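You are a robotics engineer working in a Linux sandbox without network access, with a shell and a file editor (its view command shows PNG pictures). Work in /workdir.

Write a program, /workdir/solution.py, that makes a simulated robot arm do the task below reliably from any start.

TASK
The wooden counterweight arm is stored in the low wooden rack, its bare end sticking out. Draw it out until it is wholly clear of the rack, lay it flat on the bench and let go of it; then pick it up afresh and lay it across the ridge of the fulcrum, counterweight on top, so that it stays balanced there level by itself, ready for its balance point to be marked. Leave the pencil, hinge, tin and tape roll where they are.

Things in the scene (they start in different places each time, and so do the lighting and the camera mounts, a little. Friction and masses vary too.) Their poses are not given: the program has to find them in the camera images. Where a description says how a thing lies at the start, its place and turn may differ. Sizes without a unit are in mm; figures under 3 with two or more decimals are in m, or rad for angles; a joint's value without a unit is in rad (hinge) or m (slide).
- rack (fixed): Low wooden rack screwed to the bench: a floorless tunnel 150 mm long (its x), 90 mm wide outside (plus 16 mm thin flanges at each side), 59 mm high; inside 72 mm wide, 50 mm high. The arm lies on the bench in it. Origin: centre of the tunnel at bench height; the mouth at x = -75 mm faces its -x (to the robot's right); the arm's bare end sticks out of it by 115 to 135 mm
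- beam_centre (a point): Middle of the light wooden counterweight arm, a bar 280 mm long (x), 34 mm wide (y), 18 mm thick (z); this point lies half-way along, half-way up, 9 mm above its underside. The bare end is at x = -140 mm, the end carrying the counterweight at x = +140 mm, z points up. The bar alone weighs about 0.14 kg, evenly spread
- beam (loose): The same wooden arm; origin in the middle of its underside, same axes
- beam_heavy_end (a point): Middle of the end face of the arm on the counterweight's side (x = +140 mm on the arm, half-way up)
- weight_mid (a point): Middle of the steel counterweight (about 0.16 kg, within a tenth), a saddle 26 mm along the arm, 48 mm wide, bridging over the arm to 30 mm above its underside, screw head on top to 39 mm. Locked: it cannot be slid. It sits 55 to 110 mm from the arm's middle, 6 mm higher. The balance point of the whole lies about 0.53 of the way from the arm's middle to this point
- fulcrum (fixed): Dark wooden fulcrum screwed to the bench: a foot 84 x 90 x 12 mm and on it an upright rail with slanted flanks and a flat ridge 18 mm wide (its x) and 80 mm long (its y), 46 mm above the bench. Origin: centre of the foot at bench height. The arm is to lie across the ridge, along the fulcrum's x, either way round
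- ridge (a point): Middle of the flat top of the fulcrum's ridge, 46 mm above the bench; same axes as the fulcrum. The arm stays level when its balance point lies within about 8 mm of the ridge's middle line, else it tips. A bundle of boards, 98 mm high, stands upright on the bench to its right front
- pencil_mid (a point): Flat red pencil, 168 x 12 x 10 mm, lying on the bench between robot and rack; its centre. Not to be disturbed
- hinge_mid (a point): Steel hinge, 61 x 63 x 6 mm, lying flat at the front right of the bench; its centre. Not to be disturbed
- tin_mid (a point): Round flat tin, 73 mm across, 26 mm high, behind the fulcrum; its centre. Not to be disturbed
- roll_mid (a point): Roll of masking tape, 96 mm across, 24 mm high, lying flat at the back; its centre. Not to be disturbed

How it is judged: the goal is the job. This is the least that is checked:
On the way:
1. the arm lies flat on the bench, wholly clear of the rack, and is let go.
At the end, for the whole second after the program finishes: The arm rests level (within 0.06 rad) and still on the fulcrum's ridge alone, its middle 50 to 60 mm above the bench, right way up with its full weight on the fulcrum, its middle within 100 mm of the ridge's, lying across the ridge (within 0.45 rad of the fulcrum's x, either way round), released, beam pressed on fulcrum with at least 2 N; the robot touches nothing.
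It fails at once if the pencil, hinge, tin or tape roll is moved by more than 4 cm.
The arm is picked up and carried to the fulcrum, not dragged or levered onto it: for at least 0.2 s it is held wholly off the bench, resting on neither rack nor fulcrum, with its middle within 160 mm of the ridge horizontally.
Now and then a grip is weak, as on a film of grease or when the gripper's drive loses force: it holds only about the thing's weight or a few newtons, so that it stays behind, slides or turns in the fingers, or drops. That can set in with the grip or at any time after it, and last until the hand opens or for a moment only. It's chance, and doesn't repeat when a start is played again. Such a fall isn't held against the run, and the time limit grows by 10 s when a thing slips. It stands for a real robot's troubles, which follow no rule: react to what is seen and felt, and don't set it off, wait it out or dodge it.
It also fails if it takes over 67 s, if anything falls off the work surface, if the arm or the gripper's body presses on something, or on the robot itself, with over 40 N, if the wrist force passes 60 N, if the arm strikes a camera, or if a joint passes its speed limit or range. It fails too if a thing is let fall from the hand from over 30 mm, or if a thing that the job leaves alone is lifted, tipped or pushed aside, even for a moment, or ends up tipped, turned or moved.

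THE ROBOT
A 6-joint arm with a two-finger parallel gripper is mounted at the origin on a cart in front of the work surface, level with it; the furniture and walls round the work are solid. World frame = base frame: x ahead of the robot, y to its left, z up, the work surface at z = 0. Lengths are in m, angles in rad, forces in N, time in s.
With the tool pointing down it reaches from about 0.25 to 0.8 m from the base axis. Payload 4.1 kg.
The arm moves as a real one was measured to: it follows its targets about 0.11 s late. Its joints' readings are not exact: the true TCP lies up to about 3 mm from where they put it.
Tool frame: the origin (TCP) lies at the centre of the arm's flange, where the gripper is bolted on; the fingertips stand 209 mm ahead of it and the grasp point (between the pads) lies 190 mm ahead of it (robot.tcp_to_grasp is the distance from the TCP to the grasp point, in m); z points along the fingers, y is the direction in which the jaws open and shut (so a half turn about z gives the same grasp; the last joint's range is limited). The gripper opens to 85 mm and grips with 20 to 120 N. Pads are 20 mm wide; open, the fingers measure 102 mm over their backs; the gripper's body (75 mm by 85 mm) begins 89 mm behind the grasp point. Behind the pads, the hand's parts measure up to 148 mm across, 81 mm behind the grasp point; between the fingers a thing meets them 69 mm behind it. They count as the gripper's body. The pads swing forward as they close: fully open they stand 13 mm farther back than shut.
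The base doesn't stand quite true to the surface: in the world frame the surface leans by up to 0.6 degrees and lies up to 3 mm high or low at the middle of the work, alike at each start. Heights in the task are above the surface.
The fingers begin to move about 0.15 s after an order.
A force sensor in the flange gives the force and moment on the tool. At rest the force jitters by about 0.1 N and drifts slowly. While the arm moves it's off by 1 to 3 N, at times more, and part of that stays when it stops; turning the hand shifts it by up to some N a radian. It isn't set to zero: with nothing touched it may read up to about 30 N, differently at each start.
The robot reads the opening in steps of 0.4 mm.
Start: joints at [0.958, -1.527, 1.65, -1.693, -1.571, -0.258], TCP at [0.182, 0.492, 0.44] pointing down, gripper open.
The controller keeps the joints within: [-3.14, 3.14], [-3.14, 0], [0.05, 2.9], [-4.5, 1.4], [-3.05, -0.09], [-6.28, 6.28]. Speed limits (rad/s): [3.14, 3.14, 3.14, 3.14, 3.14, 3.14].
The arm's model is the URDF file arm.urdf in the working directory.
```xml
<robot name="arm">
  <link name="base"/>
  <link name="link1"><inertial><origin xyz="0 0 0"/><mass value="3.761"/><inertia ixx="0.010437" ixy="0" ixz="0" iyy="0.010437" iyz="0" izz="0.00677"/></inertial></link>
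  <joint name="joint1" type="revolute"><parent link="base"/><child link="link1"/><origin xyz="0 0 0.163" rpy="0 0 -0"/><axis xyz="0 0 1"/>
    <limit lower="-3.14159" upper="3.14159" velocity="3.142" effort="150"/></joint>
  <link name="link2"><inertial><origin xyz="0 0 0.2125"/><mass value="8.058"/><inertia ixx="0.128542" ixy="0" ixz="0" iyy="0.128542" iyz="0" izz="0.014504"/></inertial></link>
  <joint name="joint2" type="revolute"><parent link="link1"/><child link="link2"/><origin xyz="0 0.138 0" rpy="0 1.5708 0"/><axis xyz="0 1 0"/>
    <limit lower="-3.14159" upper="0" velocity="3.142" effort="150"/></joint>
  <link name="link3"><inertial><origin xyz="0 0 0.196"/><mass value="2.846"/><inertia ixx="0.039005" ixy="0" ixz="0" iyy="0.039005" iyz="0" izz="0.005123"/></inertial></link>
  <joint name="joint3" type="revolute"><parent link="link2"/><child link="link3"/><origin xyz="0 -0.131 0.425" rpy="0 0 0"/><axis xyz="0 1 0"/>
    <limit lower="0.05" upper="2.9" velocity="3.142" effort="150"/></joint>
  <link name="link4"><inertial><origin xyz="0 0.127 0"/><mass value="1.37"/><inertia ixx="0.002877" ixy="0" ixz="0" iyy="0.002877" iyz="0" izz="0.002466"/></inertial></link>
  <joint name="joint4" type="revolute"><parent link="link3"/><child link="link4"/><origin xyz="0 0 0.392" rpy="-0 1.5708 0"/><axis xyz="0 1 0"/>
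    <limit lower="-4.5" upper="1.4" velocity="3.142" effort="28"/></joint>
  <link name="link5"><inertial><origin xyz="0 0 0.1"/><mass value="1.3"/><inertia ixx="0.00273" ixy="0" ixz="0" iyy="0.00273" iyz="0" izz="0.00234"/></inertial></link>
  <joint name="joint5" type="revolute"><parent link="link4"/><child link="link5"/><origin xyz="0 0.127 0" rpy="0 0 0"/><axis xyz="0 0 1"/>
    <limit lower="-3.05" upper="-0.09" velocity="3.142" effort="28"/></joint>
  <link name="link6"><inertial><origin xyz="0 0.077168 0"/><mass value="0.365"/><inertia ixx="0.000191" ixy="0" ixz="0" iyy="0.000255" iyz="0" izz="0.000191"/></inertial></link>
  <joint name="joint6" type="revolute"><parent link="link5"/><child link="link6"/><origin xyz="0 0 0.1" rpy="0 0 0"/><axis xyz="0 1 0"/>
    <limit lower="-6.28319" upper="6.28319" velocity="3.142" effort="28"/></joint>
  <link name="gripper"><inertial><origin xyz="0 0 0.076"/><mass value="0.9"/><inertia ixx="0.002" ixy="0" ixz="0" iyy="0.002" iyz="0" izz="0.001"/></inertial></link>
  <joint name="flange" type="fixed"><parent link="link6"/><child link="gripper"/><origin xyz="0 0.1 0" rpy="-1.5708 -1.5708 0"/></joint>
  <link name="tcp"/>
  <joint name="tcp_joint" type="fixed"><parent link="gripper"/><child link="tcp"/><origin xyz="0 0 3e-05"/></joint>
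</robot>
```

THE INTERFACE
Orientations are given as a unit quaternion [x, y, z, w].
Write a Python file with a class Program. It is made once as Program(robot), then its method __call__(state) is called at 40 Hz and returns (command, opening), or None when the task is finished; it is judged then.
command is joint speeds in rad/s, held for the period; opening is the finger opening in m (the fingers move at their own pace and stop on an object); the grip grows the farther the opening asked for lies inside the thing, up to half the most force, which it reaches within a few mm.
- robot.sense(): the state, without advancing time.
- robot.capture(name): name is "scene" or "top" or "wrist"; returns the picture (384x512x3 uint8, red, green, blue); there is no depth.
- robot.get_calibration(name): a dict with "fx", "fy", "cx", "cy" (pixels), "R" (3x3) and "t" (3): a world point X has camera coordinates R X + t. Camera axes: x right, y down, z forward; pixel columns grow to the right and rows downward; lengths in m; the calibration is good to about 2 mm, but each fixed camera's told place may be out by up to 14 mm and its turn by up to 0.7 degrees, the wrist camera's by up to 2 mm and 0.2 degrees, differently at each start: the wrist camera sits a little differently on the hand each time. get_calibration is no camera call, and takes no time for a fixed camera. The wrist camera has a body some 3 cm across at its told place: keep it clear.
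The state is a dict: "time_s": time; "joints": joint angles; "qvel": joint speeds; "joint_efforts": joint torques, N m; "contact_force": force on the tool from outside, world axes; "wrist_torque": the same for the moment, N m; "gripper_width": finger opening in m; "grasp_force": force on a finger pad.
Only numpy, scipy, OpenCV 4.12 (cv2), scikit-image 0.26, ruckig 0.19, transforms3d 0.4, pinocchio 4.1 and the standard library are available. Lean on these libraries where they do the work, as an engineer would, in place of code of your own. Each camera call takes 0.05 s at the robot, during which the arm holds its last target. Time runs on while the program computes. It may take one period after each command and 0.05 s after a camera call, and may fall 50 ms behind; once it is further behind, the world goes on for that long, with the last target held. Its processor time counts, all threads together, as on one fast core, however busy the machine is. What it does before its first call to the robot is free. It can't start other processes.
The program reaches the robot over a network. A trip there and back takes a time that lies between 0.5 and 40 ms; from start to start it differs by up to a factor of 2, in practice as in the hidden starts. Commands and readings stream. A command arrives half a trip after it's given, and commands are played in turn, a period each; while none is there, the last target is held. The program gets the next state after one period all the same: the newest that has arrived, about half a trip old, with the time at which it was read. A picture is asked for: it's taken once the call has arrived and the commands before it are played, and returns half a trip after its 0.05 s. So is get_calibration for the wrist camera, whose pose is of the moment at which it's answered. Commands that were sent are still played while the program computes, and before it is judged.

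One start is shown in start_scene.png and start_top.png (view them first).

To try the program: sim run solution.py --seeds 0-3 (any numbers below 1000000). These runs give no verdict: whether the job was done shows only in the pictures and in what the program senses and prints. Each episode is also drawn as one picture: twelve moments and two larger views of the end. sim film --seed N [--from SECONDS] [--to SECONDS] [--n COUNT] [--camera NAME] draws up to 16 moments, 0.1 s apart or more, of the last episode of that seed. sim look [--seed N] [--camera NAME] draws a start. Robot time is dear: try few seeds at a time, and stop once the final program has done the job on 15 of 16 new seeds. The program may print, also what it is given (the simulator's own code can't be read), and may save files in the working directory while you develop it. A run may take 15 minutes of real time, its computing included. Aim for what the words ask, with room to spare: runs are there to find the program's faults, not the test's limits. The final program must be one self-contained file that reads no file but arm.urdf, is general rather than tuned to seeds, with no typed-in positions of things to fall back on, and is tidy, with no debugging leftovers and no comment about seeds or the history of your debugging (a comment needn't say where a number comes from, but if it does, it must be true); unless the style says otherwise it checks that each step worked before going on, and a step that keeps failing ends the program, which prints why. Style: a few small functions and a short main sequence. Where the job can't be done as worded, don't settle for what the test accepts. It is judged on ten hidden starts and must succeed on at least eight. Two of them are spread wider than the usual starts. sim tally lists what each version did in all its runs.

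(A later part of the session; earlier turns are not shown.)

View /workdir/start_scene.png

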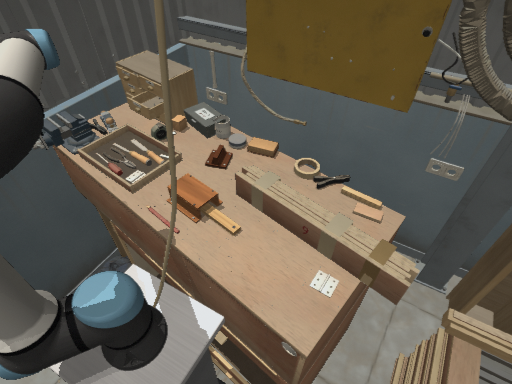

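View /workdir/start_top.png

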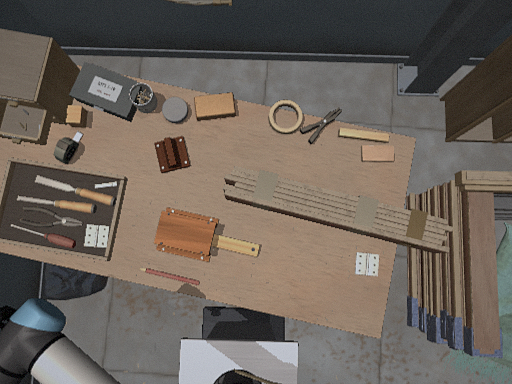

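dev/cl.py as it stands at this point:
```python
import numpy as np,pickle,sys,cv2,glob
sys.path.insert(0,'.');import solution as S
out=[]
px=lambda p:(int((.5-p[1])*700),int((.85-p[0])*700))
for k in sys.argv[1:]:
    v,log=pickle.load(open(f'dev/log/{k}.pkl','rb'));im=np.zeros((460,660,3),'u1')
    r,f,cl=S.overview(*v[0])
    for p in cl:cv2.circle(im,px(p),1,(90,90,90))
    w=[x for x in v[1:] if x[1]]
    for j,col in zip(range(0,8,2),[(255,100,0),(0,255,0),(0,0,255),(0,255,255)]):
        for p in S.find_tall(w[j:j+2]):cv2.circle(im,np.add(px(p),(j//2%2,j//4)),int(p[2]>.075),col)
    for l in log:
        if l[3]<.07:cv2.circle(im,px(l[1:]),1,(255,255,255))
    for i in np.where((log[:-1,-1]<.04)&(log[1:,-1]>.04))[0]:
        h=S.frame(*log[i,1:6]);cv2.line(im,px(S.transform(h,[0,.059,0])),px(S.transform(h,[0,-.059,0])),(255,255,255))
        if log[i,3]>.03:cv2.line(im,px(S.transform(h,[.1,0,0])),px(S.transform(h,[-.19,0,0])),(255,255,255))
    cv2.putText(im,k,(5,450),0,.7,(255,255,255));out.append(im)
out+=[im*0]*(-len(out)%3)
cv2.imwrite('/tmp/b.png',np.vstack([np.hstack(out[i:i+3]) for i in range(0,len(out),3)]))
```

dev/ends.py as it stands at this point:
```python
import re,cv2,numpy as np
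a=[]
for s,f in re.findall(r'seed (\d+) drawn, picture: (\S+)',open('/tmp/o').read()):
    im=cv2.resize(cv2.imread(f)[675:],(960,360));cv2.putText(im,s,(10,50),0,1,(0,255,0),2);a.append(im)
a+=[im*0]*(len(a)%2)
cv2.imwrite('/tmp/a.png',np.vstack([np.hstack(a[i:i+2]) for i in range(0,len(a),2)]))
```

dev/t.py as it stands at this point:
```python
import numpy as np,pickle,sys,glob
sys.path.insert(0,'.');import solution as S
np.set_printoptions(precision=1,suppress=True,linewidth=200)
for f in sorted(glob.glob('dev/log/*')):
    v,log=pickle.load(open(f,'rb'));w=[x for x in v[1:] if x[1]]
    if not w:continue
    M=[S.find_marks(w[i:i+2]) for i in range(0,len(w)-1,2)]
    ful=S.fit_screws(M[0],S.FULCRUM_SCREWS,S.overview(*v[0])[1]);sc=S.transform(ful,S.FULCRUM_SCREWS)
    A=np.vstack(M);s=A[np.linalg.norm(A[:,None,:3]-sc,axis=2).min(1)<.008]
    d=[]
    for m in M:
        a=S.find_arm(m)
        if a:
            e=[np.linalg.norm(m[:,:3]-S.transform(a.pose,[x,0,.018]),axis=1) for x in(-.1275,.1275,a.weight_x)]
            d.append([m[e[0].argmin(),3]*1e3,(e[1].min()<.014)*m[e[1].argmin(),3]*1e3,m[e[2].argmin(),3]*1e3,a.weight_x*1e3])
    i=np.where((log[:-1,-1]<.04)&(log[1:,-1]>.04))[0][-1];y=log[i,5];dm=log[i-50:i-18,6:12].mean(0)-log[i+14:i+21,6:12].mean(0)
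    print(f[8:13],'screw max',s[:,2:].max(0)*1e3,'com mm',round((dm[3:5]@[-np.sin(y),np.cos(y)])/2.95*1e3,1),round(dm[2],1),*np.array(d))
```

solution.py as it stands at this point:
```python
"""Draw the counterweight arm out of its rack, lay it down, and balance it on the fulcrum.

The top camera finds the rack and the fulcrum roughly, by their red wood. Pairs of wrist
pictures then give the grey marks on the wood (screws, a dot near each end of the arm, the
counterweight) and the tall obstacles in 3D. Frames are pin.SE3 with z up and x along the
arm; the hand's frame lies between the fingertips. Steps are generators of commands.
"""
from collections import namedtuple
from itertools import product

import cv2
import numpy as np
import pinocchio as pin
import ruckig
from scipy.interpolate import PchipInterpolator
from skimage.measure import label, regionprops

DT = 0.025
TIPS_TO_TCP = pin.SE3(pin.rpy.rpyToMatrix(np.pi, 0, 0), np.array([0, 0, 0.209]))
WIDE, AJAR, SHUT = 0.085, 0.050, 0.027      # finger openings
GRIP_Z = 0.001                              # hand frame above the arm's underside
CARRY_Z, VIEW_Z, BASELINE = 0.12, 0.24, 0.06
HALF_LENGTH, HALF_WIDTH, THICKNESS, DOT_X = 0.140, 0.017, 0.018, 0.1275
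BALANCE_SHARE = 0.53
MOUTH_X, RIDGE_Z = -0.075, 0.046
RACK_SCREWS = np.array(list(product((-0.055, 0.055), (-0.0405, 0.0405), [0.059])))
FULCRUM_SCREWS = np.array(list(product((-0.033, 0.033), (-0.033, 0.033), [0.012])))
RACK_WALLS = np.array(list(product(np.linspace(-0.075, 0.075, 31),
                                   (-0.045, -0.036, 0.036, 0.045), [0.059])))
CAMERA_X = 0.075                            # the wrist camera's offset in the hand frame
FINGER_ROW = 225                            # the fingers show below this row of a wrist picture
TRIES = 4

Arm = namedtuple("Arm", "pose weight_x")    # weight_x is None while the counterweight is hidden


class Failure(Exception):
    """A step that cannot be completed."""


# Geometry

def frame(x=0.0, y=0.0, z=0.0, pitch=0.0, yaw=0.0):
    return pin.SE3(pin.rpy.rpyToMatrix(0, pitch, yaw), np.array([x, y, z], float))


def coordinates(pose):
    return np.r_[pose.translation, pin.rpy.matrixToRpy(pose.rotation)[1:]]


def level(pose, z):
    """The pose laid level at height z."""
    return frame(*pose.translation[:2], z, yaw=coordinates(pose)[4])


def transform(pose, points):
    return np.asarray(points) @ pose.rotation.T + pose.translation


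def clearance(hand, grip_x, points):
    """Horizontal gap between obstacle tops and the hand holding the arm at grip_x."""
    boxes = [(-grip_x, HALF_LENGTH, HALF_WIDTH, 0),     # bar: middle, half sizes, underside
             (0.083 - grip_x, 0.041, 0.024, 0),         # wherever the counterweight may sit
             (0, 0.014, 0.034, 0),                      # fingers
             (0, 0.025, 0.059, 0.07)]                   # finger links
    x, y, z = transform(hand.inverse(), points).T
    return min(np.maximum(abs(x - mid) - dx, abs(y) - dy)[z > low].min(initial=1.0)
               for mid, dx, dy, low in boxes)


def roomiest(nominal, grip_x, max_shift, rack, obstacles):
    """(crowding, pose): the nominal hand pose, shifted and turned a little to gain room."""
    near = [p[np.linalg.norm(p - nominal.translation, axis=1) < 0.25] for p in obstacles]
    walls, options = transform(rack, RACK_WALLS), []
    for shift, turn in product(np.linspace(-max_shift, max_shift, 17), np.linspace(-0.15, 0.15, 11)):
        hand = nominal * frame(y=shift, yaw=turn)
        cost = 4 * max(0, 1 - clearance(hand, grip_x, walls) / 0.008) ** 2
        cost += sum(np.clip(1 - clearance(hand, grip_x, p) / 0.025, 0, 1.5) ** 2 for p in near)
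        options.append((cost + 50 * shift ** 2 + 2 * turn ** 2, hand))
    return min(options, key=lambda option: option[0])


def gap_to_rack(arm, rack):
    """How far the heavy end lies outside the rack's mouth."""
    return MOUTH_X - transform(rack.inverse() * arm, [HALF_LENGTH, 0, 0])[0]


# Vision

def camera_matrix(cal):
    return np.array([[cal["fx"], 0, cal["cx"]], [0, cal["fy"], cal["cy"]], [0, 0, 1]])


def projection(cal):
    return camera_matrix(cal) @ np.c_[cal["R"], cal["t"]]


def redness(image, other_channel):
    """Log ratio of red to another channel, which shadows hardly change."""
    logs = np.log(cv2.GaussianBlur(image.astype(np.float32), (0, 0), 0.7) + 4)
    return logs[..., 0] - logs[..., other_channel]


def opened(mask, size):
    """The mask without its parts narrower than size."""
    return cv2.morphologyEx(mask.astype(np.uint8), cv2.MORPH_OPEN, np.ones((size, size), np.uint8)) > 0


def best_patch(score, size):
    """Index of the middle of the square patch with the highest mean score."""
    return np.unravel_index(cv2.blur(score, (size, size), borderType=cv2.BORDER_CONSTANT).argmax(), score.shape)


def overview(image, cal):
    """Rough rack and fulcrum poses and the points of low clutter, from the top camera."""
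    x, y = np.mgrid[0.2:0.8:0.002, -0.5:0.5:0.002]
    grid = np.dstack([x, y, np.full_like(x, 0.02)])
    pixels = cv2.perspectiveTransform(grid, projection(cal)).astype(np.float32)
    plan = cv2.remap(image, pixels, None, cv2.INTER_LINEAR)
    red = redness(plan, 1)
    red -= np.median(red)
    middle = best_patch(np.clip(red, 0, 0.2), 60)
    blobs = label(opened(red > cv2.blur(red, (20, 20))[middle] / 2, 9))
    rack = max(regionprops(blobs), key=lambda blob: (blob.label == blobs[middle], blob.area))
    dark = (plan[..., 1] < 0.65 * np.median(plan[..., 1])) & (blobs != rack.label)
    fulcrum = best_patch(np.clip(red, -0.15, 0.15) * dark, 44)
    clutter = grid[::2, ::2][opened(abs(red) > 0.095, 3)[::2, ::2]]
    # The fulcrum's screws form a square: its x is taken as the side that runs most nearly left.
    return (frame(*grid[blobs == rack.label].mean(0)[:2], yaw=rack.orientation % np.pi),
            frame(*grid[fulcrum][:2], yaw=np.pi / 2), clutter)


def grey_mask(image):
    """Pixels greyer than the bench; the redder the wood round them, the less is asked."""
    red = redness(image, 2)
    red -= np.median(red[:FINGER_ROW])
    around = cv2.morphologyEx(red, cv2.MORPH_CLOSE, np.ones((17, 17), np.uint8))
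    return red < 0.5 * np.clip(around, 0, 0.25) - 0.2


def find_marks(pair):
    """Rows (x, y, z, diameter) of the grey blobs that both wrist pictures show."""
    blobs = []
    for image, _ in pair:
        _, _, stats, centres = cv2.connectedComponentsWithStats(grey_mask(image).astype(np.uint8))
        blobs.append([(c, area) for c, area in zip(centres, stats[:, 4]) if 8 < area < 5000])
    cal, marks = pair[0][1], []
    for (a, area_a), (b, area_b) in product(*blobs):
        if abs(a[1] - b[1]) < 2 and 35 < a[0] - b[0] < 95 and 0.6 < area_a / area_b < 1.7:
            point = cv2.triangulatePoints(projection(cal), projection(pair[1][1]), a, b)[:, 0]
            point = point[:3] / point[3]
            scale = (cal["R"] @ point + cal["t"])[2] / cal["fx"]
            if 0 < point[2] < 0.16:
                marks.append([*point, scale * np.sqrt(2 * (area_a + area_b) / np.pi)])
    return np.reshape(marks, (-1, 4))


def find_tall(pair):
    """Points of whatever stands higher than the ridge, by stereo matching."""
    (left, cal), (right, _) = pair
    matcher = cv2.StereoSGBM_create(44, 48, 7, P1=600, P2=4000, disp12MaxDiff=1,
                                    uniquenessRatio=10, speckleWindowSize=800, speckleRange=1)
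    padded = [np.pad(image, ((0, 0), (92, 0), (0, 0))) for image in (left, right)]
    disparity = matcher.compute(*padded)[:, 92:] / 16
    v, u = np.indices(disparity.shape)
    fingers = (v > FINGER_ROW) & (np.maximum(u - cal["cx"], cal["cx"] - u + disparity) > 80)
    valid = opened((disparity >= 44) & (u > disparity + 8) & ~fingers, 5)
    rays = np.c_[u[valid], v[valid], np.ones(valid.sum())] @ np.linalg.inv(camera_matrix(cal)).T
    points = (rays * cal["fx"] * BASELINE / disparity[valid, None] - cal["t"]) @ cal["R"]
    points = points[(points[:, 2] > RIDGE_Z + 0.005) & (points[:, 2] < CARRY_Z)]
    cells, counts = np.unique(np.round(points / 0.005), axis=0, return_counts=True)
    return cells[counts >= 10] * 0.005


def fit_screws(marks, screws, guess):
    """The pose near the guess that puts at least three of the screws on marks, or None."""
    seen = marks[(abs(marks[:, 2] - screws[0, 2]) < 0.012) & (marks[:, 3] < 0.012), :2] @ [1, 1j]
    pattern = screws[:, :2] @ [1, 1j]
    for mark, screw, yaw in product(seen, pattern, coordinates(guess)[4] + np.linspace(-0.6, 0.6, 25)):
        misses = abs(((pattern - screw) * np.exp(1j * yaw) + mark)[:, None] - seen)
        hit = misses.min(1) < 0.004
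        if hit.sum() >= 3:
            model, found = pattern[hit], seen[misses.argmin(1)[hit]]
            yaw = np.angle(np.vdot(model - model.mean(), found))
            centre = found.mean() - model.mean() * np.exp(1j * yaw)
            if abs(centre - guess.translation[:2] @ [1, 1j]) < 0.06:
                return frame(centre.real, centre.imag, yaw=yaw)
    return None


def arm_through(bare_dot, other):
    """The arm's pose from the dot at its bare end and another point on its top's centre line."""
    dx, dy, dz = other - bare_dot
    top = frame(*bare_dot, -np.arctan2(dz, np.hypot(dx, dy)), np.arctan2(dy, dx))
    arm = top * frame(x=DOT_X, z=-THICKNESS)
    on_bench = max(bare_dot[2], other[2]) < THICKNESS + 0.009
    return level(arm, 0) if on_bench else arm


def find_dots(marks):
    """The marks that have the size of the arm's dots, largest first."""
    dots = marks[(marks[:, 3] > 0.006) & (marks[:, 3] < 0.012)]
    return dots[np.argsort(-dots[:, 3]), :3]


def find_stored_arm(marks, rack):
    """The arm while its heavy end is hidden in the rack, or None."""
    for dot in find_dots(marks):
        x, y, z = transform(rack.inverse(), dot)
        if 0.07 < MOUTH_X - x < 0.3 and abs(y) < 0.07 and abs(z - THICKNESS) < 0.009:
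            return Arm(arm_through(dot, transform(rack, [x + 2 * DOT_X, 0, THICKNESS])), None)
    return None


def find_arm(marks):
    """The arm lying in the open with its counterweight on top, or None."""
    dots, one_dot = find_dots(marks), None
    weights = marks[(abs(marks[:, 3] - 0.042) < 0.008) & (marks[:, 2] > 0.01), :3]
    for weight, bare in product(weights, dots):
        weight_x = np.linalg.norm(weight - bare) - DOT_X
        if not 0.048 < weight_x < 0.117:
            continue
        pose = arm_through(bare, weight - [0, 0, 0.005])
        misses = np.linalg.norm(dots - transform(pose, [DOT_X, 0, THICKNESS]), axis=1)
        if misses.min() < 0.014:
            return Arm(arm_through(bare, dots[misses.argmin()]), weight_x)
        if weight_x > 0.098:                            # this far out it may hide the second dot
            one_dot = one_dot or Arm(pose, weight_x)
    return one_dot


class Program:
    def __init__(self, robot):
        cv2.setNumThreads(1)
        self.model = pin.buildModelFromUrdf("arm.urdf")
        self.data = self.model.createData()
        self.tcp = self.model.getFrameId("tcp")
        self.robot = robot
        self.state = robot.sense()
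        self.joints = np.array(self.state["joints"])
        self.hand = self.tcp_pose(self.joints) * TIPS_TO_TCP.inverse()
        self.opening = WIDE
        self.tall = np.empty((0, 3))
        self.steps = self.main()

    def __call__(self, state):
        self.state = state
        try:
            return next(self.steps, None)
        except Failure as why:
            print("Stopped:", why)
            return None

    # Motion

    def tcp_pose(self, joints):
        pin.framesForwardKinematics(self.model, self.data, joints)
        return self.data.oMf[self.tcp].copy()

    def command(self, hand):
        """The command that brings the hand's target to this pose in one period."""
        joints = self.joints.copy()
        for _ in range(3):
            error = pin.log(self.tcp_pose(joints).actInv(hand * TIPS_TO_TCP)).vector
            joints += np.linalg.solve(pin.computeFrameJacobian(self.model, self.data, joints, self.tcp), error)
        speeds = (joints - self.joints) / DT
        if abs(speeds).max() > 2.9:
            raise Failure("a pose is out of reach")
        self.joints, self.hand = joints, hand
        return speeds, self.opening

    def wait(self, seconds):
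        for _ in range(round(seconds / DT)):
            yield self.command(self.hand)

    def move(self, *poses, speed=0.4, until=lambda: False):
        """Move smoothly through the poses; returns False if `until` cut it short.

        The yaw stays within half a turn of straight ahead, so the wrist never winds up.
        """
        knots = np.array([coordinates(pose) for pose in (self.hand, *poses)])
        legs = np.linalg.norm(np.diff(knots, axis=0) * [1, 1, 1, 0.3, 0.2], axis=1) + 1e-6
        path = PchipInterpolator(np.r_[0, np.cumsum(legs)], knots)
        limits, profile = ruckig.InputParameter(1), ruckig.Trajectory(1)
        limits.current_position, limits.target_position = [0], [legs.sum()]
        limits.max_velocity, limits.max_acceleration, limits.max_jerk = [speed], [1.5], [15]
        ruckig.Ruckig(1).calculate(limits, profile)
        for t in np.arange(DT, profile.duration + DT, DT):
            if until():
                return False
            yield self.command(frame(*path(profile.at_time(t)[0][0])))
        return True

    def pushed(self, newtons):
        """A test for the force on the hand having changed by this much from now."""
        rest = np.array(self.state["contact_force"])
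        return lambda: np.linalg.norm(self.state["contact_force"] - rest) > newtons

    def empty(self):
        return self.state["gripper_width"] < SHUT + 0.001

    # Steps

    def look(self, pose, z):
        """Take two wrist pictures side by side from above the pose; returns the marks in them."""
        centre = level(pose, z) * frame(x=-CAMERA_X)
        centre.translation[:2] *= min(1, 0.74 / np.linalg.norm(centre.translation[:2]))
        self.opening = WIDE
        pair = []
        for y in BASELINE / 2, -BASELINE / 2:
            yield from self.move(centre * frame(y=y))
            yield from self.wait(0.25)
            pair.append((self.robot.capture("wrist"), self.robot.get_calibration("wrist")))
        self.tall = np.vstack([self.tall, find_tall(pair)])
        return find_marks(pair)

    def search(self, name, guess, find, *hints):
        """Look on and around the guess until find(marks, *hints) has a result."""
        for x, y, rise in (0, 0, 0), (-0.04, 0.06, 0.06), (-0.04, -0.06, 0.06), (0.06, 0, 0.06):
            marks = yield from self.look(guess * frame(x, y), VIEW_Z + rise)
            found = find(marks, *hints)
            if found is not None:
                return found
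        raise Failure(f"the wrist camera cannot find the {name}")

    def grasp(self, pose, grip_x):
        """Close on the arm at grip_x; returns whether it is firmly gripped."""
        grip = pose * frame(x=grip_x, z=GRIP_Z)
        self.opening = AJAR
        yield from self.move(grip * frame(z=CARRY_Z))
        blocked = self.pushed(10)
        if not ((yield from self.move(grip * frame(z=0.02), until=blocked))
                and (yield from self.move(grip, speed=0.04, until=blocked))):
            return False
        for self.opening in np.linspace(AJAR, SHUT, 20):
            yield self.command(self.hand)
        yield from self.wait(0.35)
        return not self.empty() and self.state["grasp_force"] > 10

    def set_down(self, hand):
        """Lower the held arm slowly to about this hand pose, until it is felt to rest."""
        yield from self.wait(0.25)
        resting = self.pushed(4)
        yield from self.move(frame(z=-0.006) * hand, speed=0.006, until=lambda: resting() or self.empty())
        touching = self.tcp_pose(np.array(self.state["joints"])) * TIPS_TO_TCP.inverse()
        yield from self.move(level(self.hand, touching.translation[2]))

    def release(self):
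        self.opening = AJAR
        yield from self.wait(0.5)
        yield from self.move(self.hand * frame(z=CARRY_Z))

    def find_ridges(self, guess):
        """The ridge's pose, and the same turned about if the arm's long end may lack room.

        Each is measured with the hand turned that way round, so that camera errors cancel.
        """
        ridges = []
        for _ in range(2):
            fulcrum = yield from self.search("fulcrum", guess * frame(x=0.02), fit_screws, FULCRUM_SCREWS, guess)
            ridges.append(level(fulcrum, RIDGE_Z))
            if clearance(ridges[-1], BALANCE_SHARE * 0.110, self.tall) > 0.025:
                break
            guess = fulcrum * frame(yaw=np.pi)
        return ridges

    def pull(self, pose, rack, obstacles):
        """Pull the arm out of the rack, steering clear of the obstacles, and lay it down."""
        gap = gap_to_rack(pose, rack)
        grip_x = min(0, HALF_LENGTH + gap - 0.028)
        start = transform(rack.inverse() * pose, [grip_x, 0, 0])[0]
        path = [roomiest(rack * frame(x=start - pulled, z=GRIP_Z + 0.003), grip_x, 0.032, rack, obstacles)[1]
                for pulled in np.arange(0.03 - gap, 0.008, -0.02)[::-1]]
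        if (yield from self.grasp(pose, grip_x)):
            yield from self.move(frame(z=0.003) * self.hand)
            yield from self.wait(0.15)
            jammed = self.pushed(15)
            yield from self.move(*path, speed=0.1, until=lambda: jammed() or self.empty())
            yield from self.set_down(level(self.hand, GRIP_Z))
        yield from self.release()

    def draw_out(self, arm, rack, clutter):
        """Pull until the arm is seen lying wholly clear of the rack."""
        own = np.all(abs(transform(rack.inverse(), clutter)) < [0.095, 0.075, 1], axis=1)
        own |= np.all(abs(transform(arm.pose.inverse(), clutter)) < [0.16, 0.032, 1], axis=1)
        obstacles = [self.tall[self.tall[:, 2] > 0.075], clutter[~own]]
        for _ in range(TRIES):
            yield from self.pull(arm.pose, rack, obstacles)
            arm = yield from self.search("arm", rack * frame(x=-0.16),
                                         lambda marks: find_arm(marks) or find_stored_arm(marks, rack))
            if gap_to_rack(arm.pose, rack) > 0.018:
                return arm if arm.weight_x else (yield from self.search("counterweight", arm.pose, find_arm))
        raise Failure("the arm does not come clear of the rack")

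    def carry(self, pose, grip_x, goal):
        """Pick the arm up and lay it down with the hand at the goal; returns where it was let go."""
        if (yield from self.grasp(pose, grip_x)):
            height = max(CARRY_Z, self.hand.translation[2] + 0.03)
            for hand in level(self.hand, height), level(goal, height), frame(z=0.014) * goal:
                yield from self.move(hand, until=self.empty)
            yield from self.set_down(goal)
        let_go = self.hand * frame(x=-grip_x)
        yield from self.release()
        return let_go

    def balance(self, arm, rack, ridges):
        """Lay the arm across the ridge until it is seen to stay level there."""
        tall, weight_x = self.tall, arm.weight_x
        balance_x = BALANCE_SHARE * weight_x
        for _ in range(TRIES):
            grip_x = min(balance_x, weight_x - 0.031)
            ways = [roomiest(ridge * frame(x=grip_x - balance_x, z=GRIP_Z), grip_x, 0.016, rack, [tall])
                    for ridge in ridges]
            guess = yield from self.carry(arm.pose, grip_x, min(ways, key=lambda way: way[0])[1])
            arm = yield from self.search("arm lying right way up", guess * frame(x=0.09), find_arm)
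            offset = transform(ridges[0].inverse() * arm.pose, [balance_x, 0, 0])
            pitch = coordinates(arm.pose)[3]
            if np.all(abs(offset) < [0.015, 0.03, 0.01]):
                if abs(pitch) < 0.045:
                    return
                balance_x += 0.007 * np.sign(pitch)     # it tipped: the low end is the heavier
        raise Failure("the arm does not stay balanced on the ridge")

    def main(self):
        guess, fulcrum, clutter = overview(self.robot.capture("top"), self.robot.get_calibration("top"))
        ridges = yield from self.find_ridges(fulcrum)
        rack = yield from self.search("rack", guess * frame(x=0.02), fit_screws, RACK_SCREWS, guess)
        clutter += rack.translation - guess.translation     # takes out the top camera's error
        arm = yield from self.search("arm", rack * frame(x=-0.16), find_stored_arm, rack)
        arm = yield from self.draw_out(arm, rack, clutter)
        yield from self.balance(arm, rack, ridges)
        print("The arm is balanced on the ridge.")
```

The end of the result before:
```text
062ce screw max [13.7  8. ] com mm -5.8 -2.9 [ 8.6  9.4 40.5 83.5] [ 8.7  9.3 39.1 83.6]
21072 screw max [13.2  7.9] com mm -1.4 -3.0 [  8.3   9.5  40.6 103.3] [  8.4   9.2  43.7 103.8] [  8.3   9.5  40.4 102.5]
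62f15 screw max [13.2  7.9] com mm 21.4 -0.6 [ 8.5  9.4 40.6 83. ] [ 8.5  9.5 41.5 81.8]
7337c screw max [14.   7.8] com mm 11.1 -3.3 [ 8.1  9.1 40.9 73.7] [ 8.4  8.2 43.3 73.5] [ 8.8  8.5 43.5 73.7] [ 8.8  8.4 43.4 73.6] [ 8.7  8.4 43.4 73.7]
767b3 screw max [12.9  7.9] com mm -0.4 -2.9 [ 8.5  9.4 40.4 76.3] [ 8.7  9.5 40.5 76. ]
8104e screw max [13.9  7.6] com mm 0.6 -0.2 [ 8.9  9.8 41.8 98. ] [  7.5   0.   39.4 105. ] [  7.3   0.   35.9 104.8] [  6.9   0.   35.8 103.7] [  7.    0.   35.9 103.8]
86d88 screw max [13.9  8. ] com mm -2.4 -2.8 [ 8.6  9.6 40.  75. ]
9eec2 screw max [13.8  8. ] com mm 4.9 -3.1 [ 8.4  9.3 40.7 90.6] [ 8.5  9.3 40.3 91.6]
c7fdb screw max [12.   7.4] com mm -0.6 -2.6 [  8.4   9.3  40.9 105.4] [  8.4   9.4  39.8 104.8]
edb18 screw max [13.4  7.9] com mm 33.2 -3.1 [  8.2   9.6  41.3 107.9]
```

```bash
cd /workdir; python3 - <<'E'
s=open('solution.py').read()
def rep(a,b):
    global s
    assert s.count(a)==1,a
    s=s.replace(a,b)
def block(a,b,new):
    global s
    i=s.index(a);j=s.index(b,i) if b else len(s)
    s=s[:i]+new+s[j:]
block("def clearance","def gap_to_rack",'''def holding(grip_x):
    """The boxes that make up the hand together with the arm, gripped at grip_x."""
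    bar = (-grip_x, HALF_LENGTH, HALF_WIDTH, 0)
    weight_anywhere = (0.083 - grip_x, 0.041, 0.024, 0)
    return [*HAND_BOXES, bar, weight_anywhere]


def clearance(hand, boxes, points):
    """Smallest sideways gap between the boxes and the points that reach up to them."""
    x, y, z = transform(hand.inverse(), points).T
    return min(np.maximum(abs(x - mid) - dx, abs(y) - dy)[z > low].min(initial=1.0)
               for mid, dx, dy, low in boxes)


def roomiest(nominal, grip_x, max_shift, rack, obstacles):
    """(crowding, pose): the nominal hand pose, shifted and turned a little to gain room."""
    near = [p[np.linalg.norm(p - nominal.translation, axis=1) < 0.25] for p in obstacles]
    boxes, walls, options = holding(grip_x), transform(rack, RACK_WALLS), []
    for shift, turn in product(np.linspace(-max_shift, max_shift, 17), np.linspace(-0.15, 0.15, 11)):
        hand = nominal * frame(y=shift, yaw=turn)
        cost = 4 * max(0, 1 - clearance(hand, boxes, walls) / 0.008) ** 2
        cost += sum(np.clip(1 - clearance(hand, boxes, p) / 0.025, 0, 1.5) ** 2 for p in near)
        options.append((cost + 50 * shift ** 2 + 3 * turn ** 2, hand))
    return min(options, key=itemgetter(0))


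def choose_grip(arm, balance_x, points):
    """The place nearest the balance point where the hand clears the weight and the points."""
    for grip_x in np.arange(min(balance_x, arm.weight_x - 0.031), -0.04, -0.01):
        if clearance(arm.pose * frame(x=grip_x, z=0.008), HAND_BOXES, points) > 0:
            return grip_x
    raise Failure("there is no room for the fingers beside the arm")


''')
rep("CAMERA_X = 0.075 ","HAND_BOXES = [(0, 0.014, 0.034, 0),         # fingers ajar: middle x, half sizes, underside\n              (0, 0.025, 0.059, 0.07)]      # their links\nCAMERA_X = 0.075 ")
rep("clearance(ridges[-1], BALANCE_SHARE * 0.110, self.tall)","clearance(ridges[-1], holding(BALANCE_SHARE * 0.110), self.tall)")
rep("if weight_x > 0.098:                            # this far out it may hide the second dot","# A weight this far out may hide the second dot; screw heads lie lower than dots.\n        if weight_x > 0.103 and bare[2] > 0.014:")
rep('''SHUT + 0.001
''','''SHUT + 0.001

    def loose(self):
        return self.empty() or self.state["grasp_force"] < 10
''')
rep('return not self.empty() and self.state["grasp_force"] > 10','return not self.loose()')
rep("self.move(level(self.hand, touching.translation[2]))","self.move(pin.SE3(self.hand.rotation, touching.translation))")
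block("            height = max(CARRY_Z","        let_go =",'''            start = self.hand
            height = max(CARRY_Z, start.translation[2] + 0.03)
            if (yield from self.move(level(start, height), until=self.loose)):
                yield from self.move(level(goal, height), until=self.empty)
            else:
                goal = start                                # the grip gave way: put it back
            yield from self.move(frame(z=0.014) * goal, until=self.empty)
            yield from self.set_down(goal)
''')
rep('''        tall, weight_x = self.tall, arm.weight_x
        balance_x = BALANCE_SHARE * weight_x
''','''        tall, balance_x = self.tall, BALANCE_SHARE * arm.weight_x
''')
rep("grip_x = min(balance_x, weight_x - 0.031)\n","grip_x = choose_grip(arm, balance_x, np.vstack([tall, transform(rack, RACK_WALLS)]))\n")
rep("key=lambda way: way[0]","key=itemgetter(0)")
rep("from itertools import product\n","from itertools import product\nfrom operator import itemgetter\n")
rep('''        arm = yield from self.search("arm", rack * frame(x=-0.16), find_stored_arm, rack)''','''        # Looking from behind the arm also shows, between the fingers, the boards along its way.
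        arm = yield from self.search("arm", rack * frame(-0.16, -0.06), find_stored_arm, rack)''')
open('solution.py','w').write(s)
E
cat solution.py | sed -n 1,45p; dev/go 1000-1003,35,77 | tee /tmp/o | grep -v 'search [fr]'| cut -c1-170; python3 dev/cl.py $(grep ' log ' /tmp/o | awk '{print $2}'); python3 dev/ends.py
```

View /tmp/a.png

View /tmp/b.png

```text
"""Draw the counterweight arm out of its rack, lay it down, and balance it on the fulcrum.

The top camera finds the rack and the fulcrum roughly, by their red wood. Pairs of wrist
pictures then give the grey marks on the wood (screws, a dot near each end of the arm, the
counterweight) and the tall obstacles in 3D. Frames are pin.SE3 with z up and x along the
arm; the hand's frame lies between the fingertips. Steps are generators of commands.
"""
from collections import namedtuple
from itertools import product
from operator import itemgetter

import cv2
import numpy as np
import pinocchio as pin
import ruckig
from scipy.interpolate import PchipInterpolator
from skimage.measure import label, regionprops

DT = 0.025
TIPS_TO_TCP = pin.SE3(pin.rpy.rpyToMatrix(np.pi, 0, 0), np.array([0, 0, 0.209]))
WIDE, AJAR, SHUT = 0.085, 0.050, 0.027      # finger openings
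GRIP_Z = 0.001                              # hand frame above the arm's underside
CARRY_Z, VIEW_Z, BASELINE = 0.12, 0.24, 0.06
HALF_LENGTH, HALF_WIDTH, THICKNESS, DOT_X = 0.140, 0.017, 0.018, 0.1275
BALANCE_SHARE = 0.53
MOUTH_X, RIDGE_Z = -0.075, 0.046
RACK_SCREWS = np.array(list(product((-0.055, 0.055), (-0.0405, 0.0405), [0.059])))
FULCRUM_SCREWS = np.array(list(product((-0.033, 0.033), (-0.033, 0.033), [0.012])))
RACK_WALLS = np.array(list(product(np.linspace(-0.075, 0.075, 31),
                                   (-0.045, -0.036, 0.036, 0.045), [0.059])))
HAND_BOXES = [(0, 0.014, 0.034, 0),         # fingers ajar: middle x, half sizes, underside
              (0, 0.025, 0.059, 0.07)]      # their links
CAMERA_X = 0.075                            # the wrist camera's offset in the hand frame
FINGER_ROW = 225                            # the fingers show below this row of a wrist picture
TRIES = 4

Arm = namedtuple("Arm", "pose weight_x")    # weight_x is None while the counterweight is hidden


class Failure(Exception):
    """A step that cannot be completed."""


# Geometry

seed 1000: ran (29.58 s, 0.57 s of it while the program computed)
  peaks (forces smoothed over 0.04 s; joint_speed as a share of its limit): {'wrist_N': 17.66, 'joint_speed': 0.41}
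  printed:
    7.7 search arm [array([ 0.4151,  0.0662,  0.    , -0.    ,  1.3399]), None] z 0.24 w 0.0849 0
    11.0 grasp  True z 0.001 w 0.0301 59
    14.5 set_down  None z 0.001 w 0.0297 60
    17.4 search arm [array([ 0.3651, -0.1155,  0.    , -0.    ,  1.3644]), 0.0831] z 0.24 w 0.0849 0
    20.4 grasp  True z 0.001 w 0.0301 59
    25.3 set_down  None z 0.0489 w 0.0297 60
    26.5 carry  [ 0.6993  0.0281  0.0489 -0.      1.8902] z 0.1689 w 0.0502 0
    28.2 search arm lying right way up [array([ 0.6989,  0.0276,  0.0458, -0.0101,  1.8905]), 0.0834] z 0.24 w 0.0849 0
    The arm is balanced on the ridge.
    log 72e8c
seed 1001: ran (29.05 s, 0.49 s of it while the program computed)
  peaks (forces smoothed over 0.04 s; joint_speed as a share of its limit): {'wrist_N': 17.28, 'joint_speed': 0.4}
  printed:
    7.3 search arm [array([ 0.4087,  0.1342,  0.    , -0.    ,  1.4063]), None] z 0.24 w 0.0849 0
    10.7 grasp  True z 0.001 w 0.0301 59
    14.0 set_down  None z 0.0011 w 0.0297 60
    16.9 search arm [array([ 0.3855, -0.0419,  0.    , -0.    ,  1.4029]), 0.0602] z 0.24 w 0.0849 0
    19.9 grasp  True z 0.001 w 0.0301 59
    24.8 set_down  None z 0.049 w 0.0297 60
    26.0 carry  [ 0.6734  0.1634  0.049  -0.      1.6498] z 0.169 w 0.0502 0
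    27.6 search arm lying right way up [array([ 0.6742,  0.1618,  0.0454, -0.005 ,  1.6479]), 0.0625] z 0.24 w 0.0849 0
    The arm is balanced on the ridge.
    log 7d97b
seed 1002: ran (28.79 s, 0.51 s of it while the program computed)
  peaks (forces smoothed over 0.04 s; joint_speed as a share of its limit): {'wrist_N': 19.06, 'joint_speed': 0.35}
  printed:
    7.2 search arm [array([ 0.433 ,  0.1782,  0.    , -0.    ,  1.333 ]), None] z 0.24 w 0.0849 0
    10.5 grasp  True z 0.001 w 0.0301 59
    13.8 set_down  None z 0.0011 w 0.0297 60
    16.8 search arm [array([ 0.3964, -0.0022,  0.    , -0.    ,  1.3453]), 0.099] z 0.24 w 0.0849 0
    19.8 grasp  True z 0.001 w 0.0301 59
    24.5 set_down  None z 0.0488 w 0.0297 60
    25.7 carry  [ 0.6533  0.1543  0.0488 -0.      1.8903] z 0.1688 w 0.0502 0
    27.4 search arm lying right way up [array([ 0.6529,  0.1532,  0.0462, -0.0042,  1.8918]), 0.1002] z 0.24 w 0.0849 0
    The arm is balanced on the ridge.
    log 8967a
seed 1003: ran (29.07 s, 0.53 s of it while the program computed)
  peaks (forces smoothed over 0.04 s; joint_speed as a share of its limit): {'wrist_N': 18.45, 'joint_speed': 0.36}
  printed:
    7.3 search arm [array([ 0.4146,  0.1763,  0.    , -0.    ,  1.3776]), None] z 0.24 w 0.0849 0
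    10.6 grasp  True z 0.001 w 0.0301 59
    14.1 set_down  None z 0.001 w 0.0297 60
    17.1 search arm [array([ 0.3818, -0.0135,  0.    , -0.    ,  1.406 ]), 0.1061] z 0.24 w 0.0849 0
    20.0 grasp  True z 0.001 w 0.0301 59
    24.8 set_down  None z 0.0487 w 0.0297 60
    26.0 carry  [ 0.6518  0.1149  0.0487 -0.      1.8498] z 0.1687 w 0.0502 0
    27.7 search arm lying right way up [array([ 0.6511,  0.1141,  0.0445, -0.0053,  1.8532]), 0.1065] z 0.24 w 0.0849 0
    The arm is balanced on the ridge.
    log f1dfa
seed 35: ran (29.58 s, 0.49 s of it while the program computed)
  peaks (forces smoothed over 0.04 s; joint_speed as a share of its limit): {'wrist_N': 18.15, 'joint_speed': 0.38}
  printed:
    7.7 search arm [array([ 0.4884,  0.1671,  0.    , -0.    ,  1.4464]), None] z 0.24 w 0.0849 0
    11.0 grasp  True z 0.001 w 0.0301 60
    14.6 set_down  None z 0.0011 w 0.0297 60
    17.6 search arm [array([ 0.4274, -0.0054,  0.    , -0.    ,  1.4905]), 0.0967] z 0.24 w 0.0849 0
    20.6 grasp  True z 0.001 w 0.0301 59
    25.3 set_down  None z 0.0484 w 0.0297 60
    26.5 carry  [ 0.6931 -0.003   0.0484 -0.      1.6845] z 0.1684 w 0.0502 0
    28.2 search arm lying right way up [array([ 0.6925, -0.0035,  0.0438, -0.0079,  1.6861]), 0.0977] z 0.24 w 0.0849 0
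    The arm is balanced on the ridge.
    log 8104e
seed 77: ran (29.81 s, 0.5 s of it while the program computed)
  peaks (forces smoothed over 0.04 s; joint_speed as a share of its limit): {'wrist_N': 14.57, 'joint_speed': 0.35}
  printed:
    7.2 search arm [array([ 0.5085,  0.1664,  0.    , -0.    ,  1.3291]), None] z 0.24 w 0.0849 0
    10.5 grasp  True z 0.001 w 0.0301 60
    14.8 set_down  None z 0.001 w 0.0297 60
    17.8 search arm [array([ 0.4419, -0.0087,  0.    , -0.    ,  1.2393]), 0.0744] z 0.24 w 0.0849 0
    20.8 grasp  True z 0.001 w 0.0301 59
    25.6 set_down  None z 0.0487 w 0.0297 60
    26.7 carry  [ 0.6713  0.1331  0.0487 -0.      1.6825] z 0.1687 w 0.0502 0
    28.4 search arm lying right way up [array([ 0.67  ,  0.1343,  0.0463, -0.0057,  1.6843]), 0.0733] z 0.24 w 0.0849 0
    The arm is balanced on the ridge.
    log 7337c
seed 35 drawn, picture: /workdir/pics/film_21_35.png
seed 77 drawn, picture: /workdir/pics/film_21_77.png
seed 1000 drawn, picture: /workdir/pics/film_21_1000.png
seed 1001 drawn, picture: /workdir/pics/film_21_1001.png
seed 1002 drawn, picture: /workdir/pics/film_21_1002.png
seed 1003 drawn, picture: /workdir/pics/film_21_1003.png
6 run
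```

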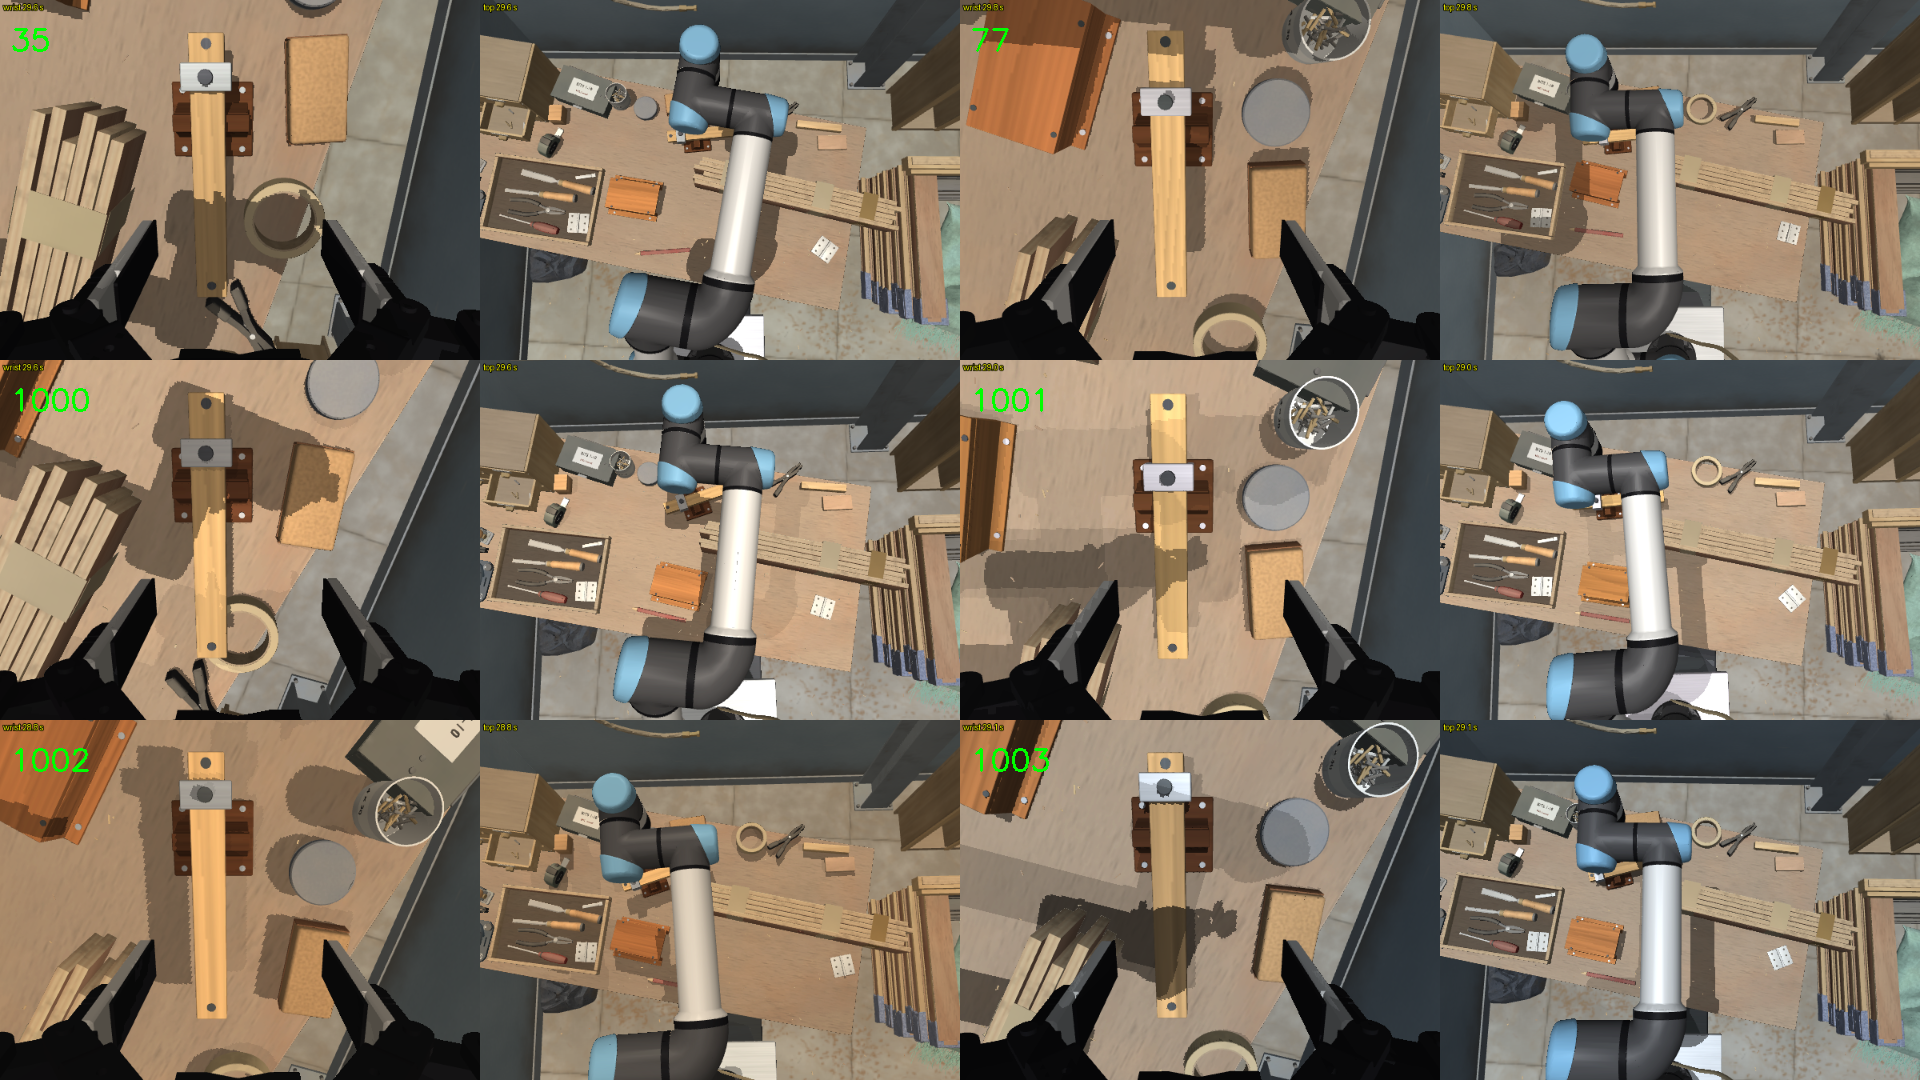

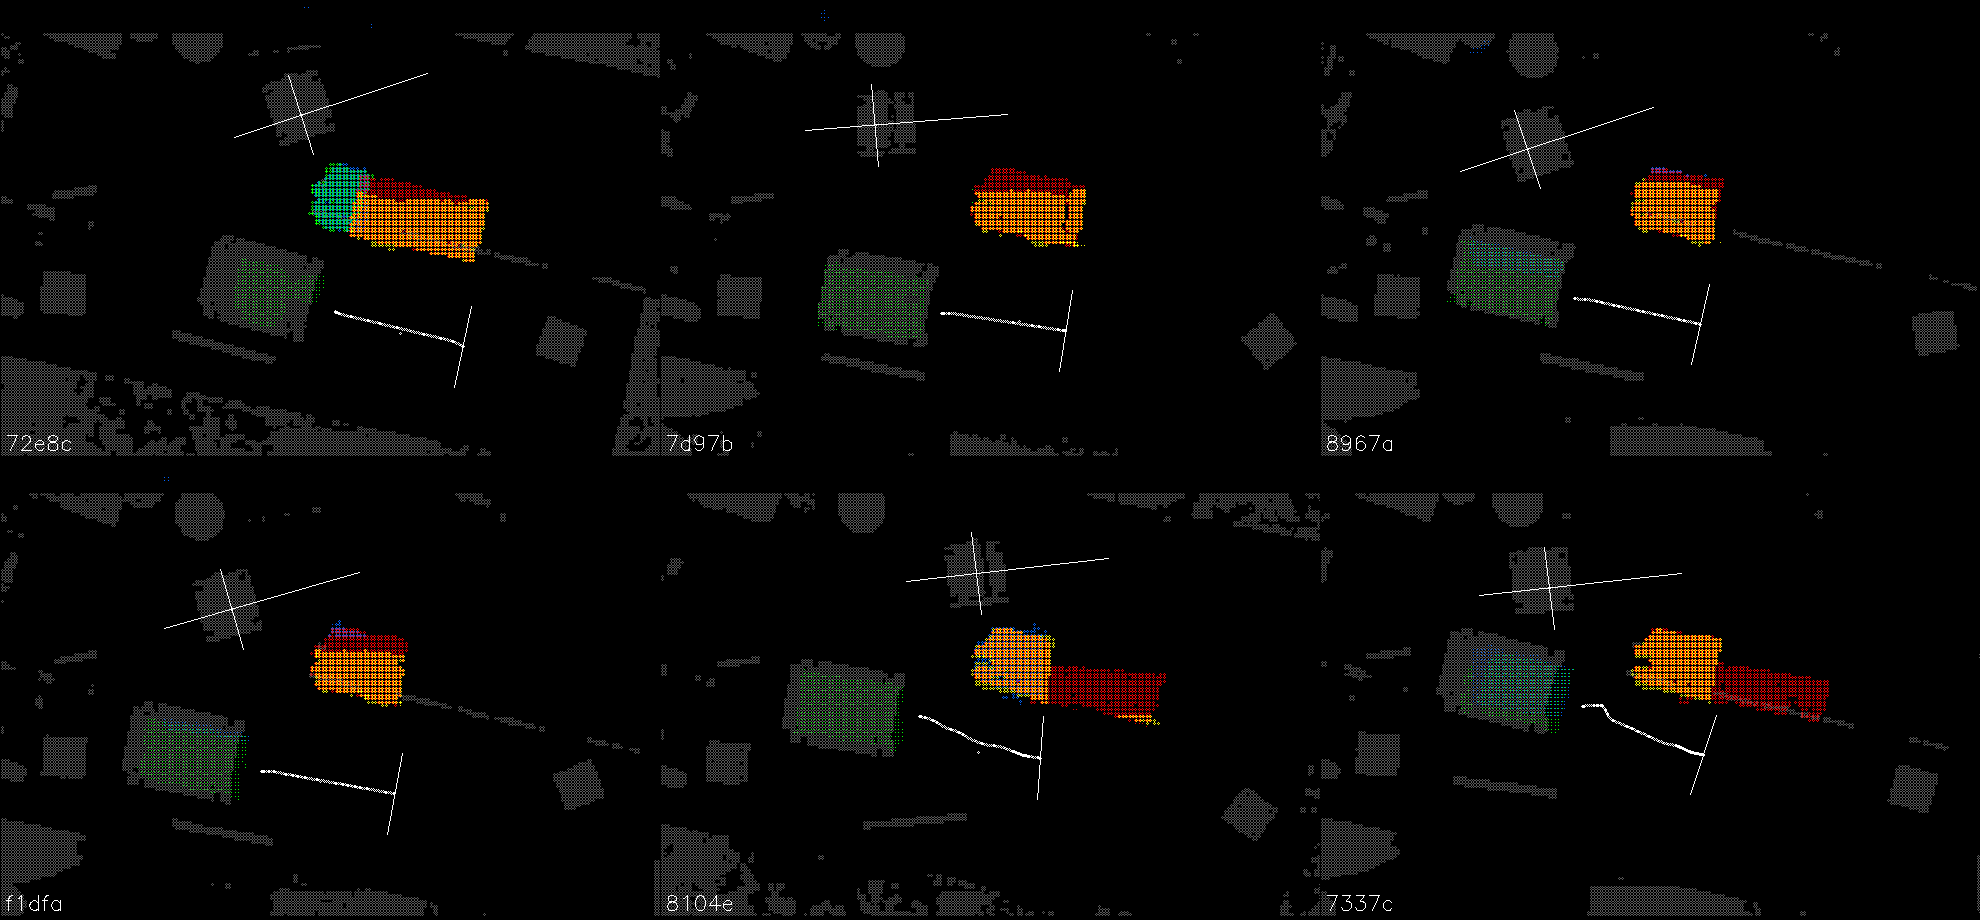

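```bash
cd /workdir; cat > dev/t.py <<'E'
import numpy as np,pickle,sys,glob
sys.path.insert(0,'.');from solution import *
np.set_printoptions(precision=0,suppress=True,linewidth=200)
for k in sys.argv[1:]:
    v,log=pickle.load(open(f'dev/log/{k}.pkl','rb'));g,f,cl=overview(*v[0])
    rack=fit_screws(find_marks(v[3:5]),RACK_SCREWS,g);cl+=rack.translation-g.translation;arm=find_stored_arm(find_marks(v[5:7]),rack)
    tall=np.vstack([find_tall(v[i:i+2]) for i in(1,3,5)])
    own=np.all(abs(transform(rack.inverse(),cl))<[.095,.075,1],axis=1)|np.all(abs(transform(arm.pose.inverse(),cl))<[.16,.032,1],axis=1)
    ob=[tall[tall[:,2]>.075],cl[~own]];gap=gap_to_rack(arm.pose,rack);gx=min(0,.14+gap-.028);st=transform(rack.inverse()*arm.pose,[gx,0,0])[0]
    print(k)
    for p in np.arange(.03-gap,.008,-.02)[::-1]:
        h=roomiest(rack*frame(x=st-p,z=.004),gx,.032,rack,ob)[1]
        print(coordinates(rack.inverse()*h)[[0,1,4]]*1e3,np.array([clearance(h,holding(gx),o) for o in [transform(rack,RACK_WALLS)]+ob])*1e3)
E
python3 dev/t.py 7337c 8104e 062ce
```

```text
7337c
[-128.   -4.   30.] [10. 13. 21.]
[-148.   12.  -90.] [ 7.  7. 28.]
[-168.   16. -120.] [ 7.  8. 30.]
[-188.   20. -150.] [ 7. 10. 32.]
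[-208.   24. -150.] [ 8.  4. 33.]
[-228.   28. -150.] [ 7.  5. 35.]
[-248.   28. -150.] [10.  2. 36.]
[-268.   32.  150.] [ 8. 12. 40.]
[-288.   32.  -90.] [28. 17. 40.]
8104e
[-123.    0.    0.] [12. 25. 67.]
[-143.    8.  -60.] [ 9. 17. 81.]
[-163.   12.  -90.] [ 8. 16. 77.]
[-183.   20. -150.] [ 8. 11. 70.]
[-203.   24. -150.] [ 7. 12. 69.]
[-223.   24. -150.] [10.  9. 72.]
[-243.   28. -150.] [ 9. 11. 71.]
[-263.   32.   60.] [10. 18. 59.]
[-283.   32.   60.] [30. 19. 65.]
062ce
[-128.   12.  -90.] [ 7.  3. 33.]
[-148.   12.  -90.] [ 7.  1. 31.]
[-168.   16. -120.] [ 7.  4. 33.]
[-188.   20. -150.] [ 7.  6. 34.]
[-208.   24. -150.] [ 8.  8. 35.]
[-228.   28. -150.] [ 7. 10. 38.]
[-248.   28. -150.] [10.  8. 40.]
[-268.   32.  -60.] [ 9. 13. 40.]
[-288.   32.  -60.] [29. 12. 38.]
```

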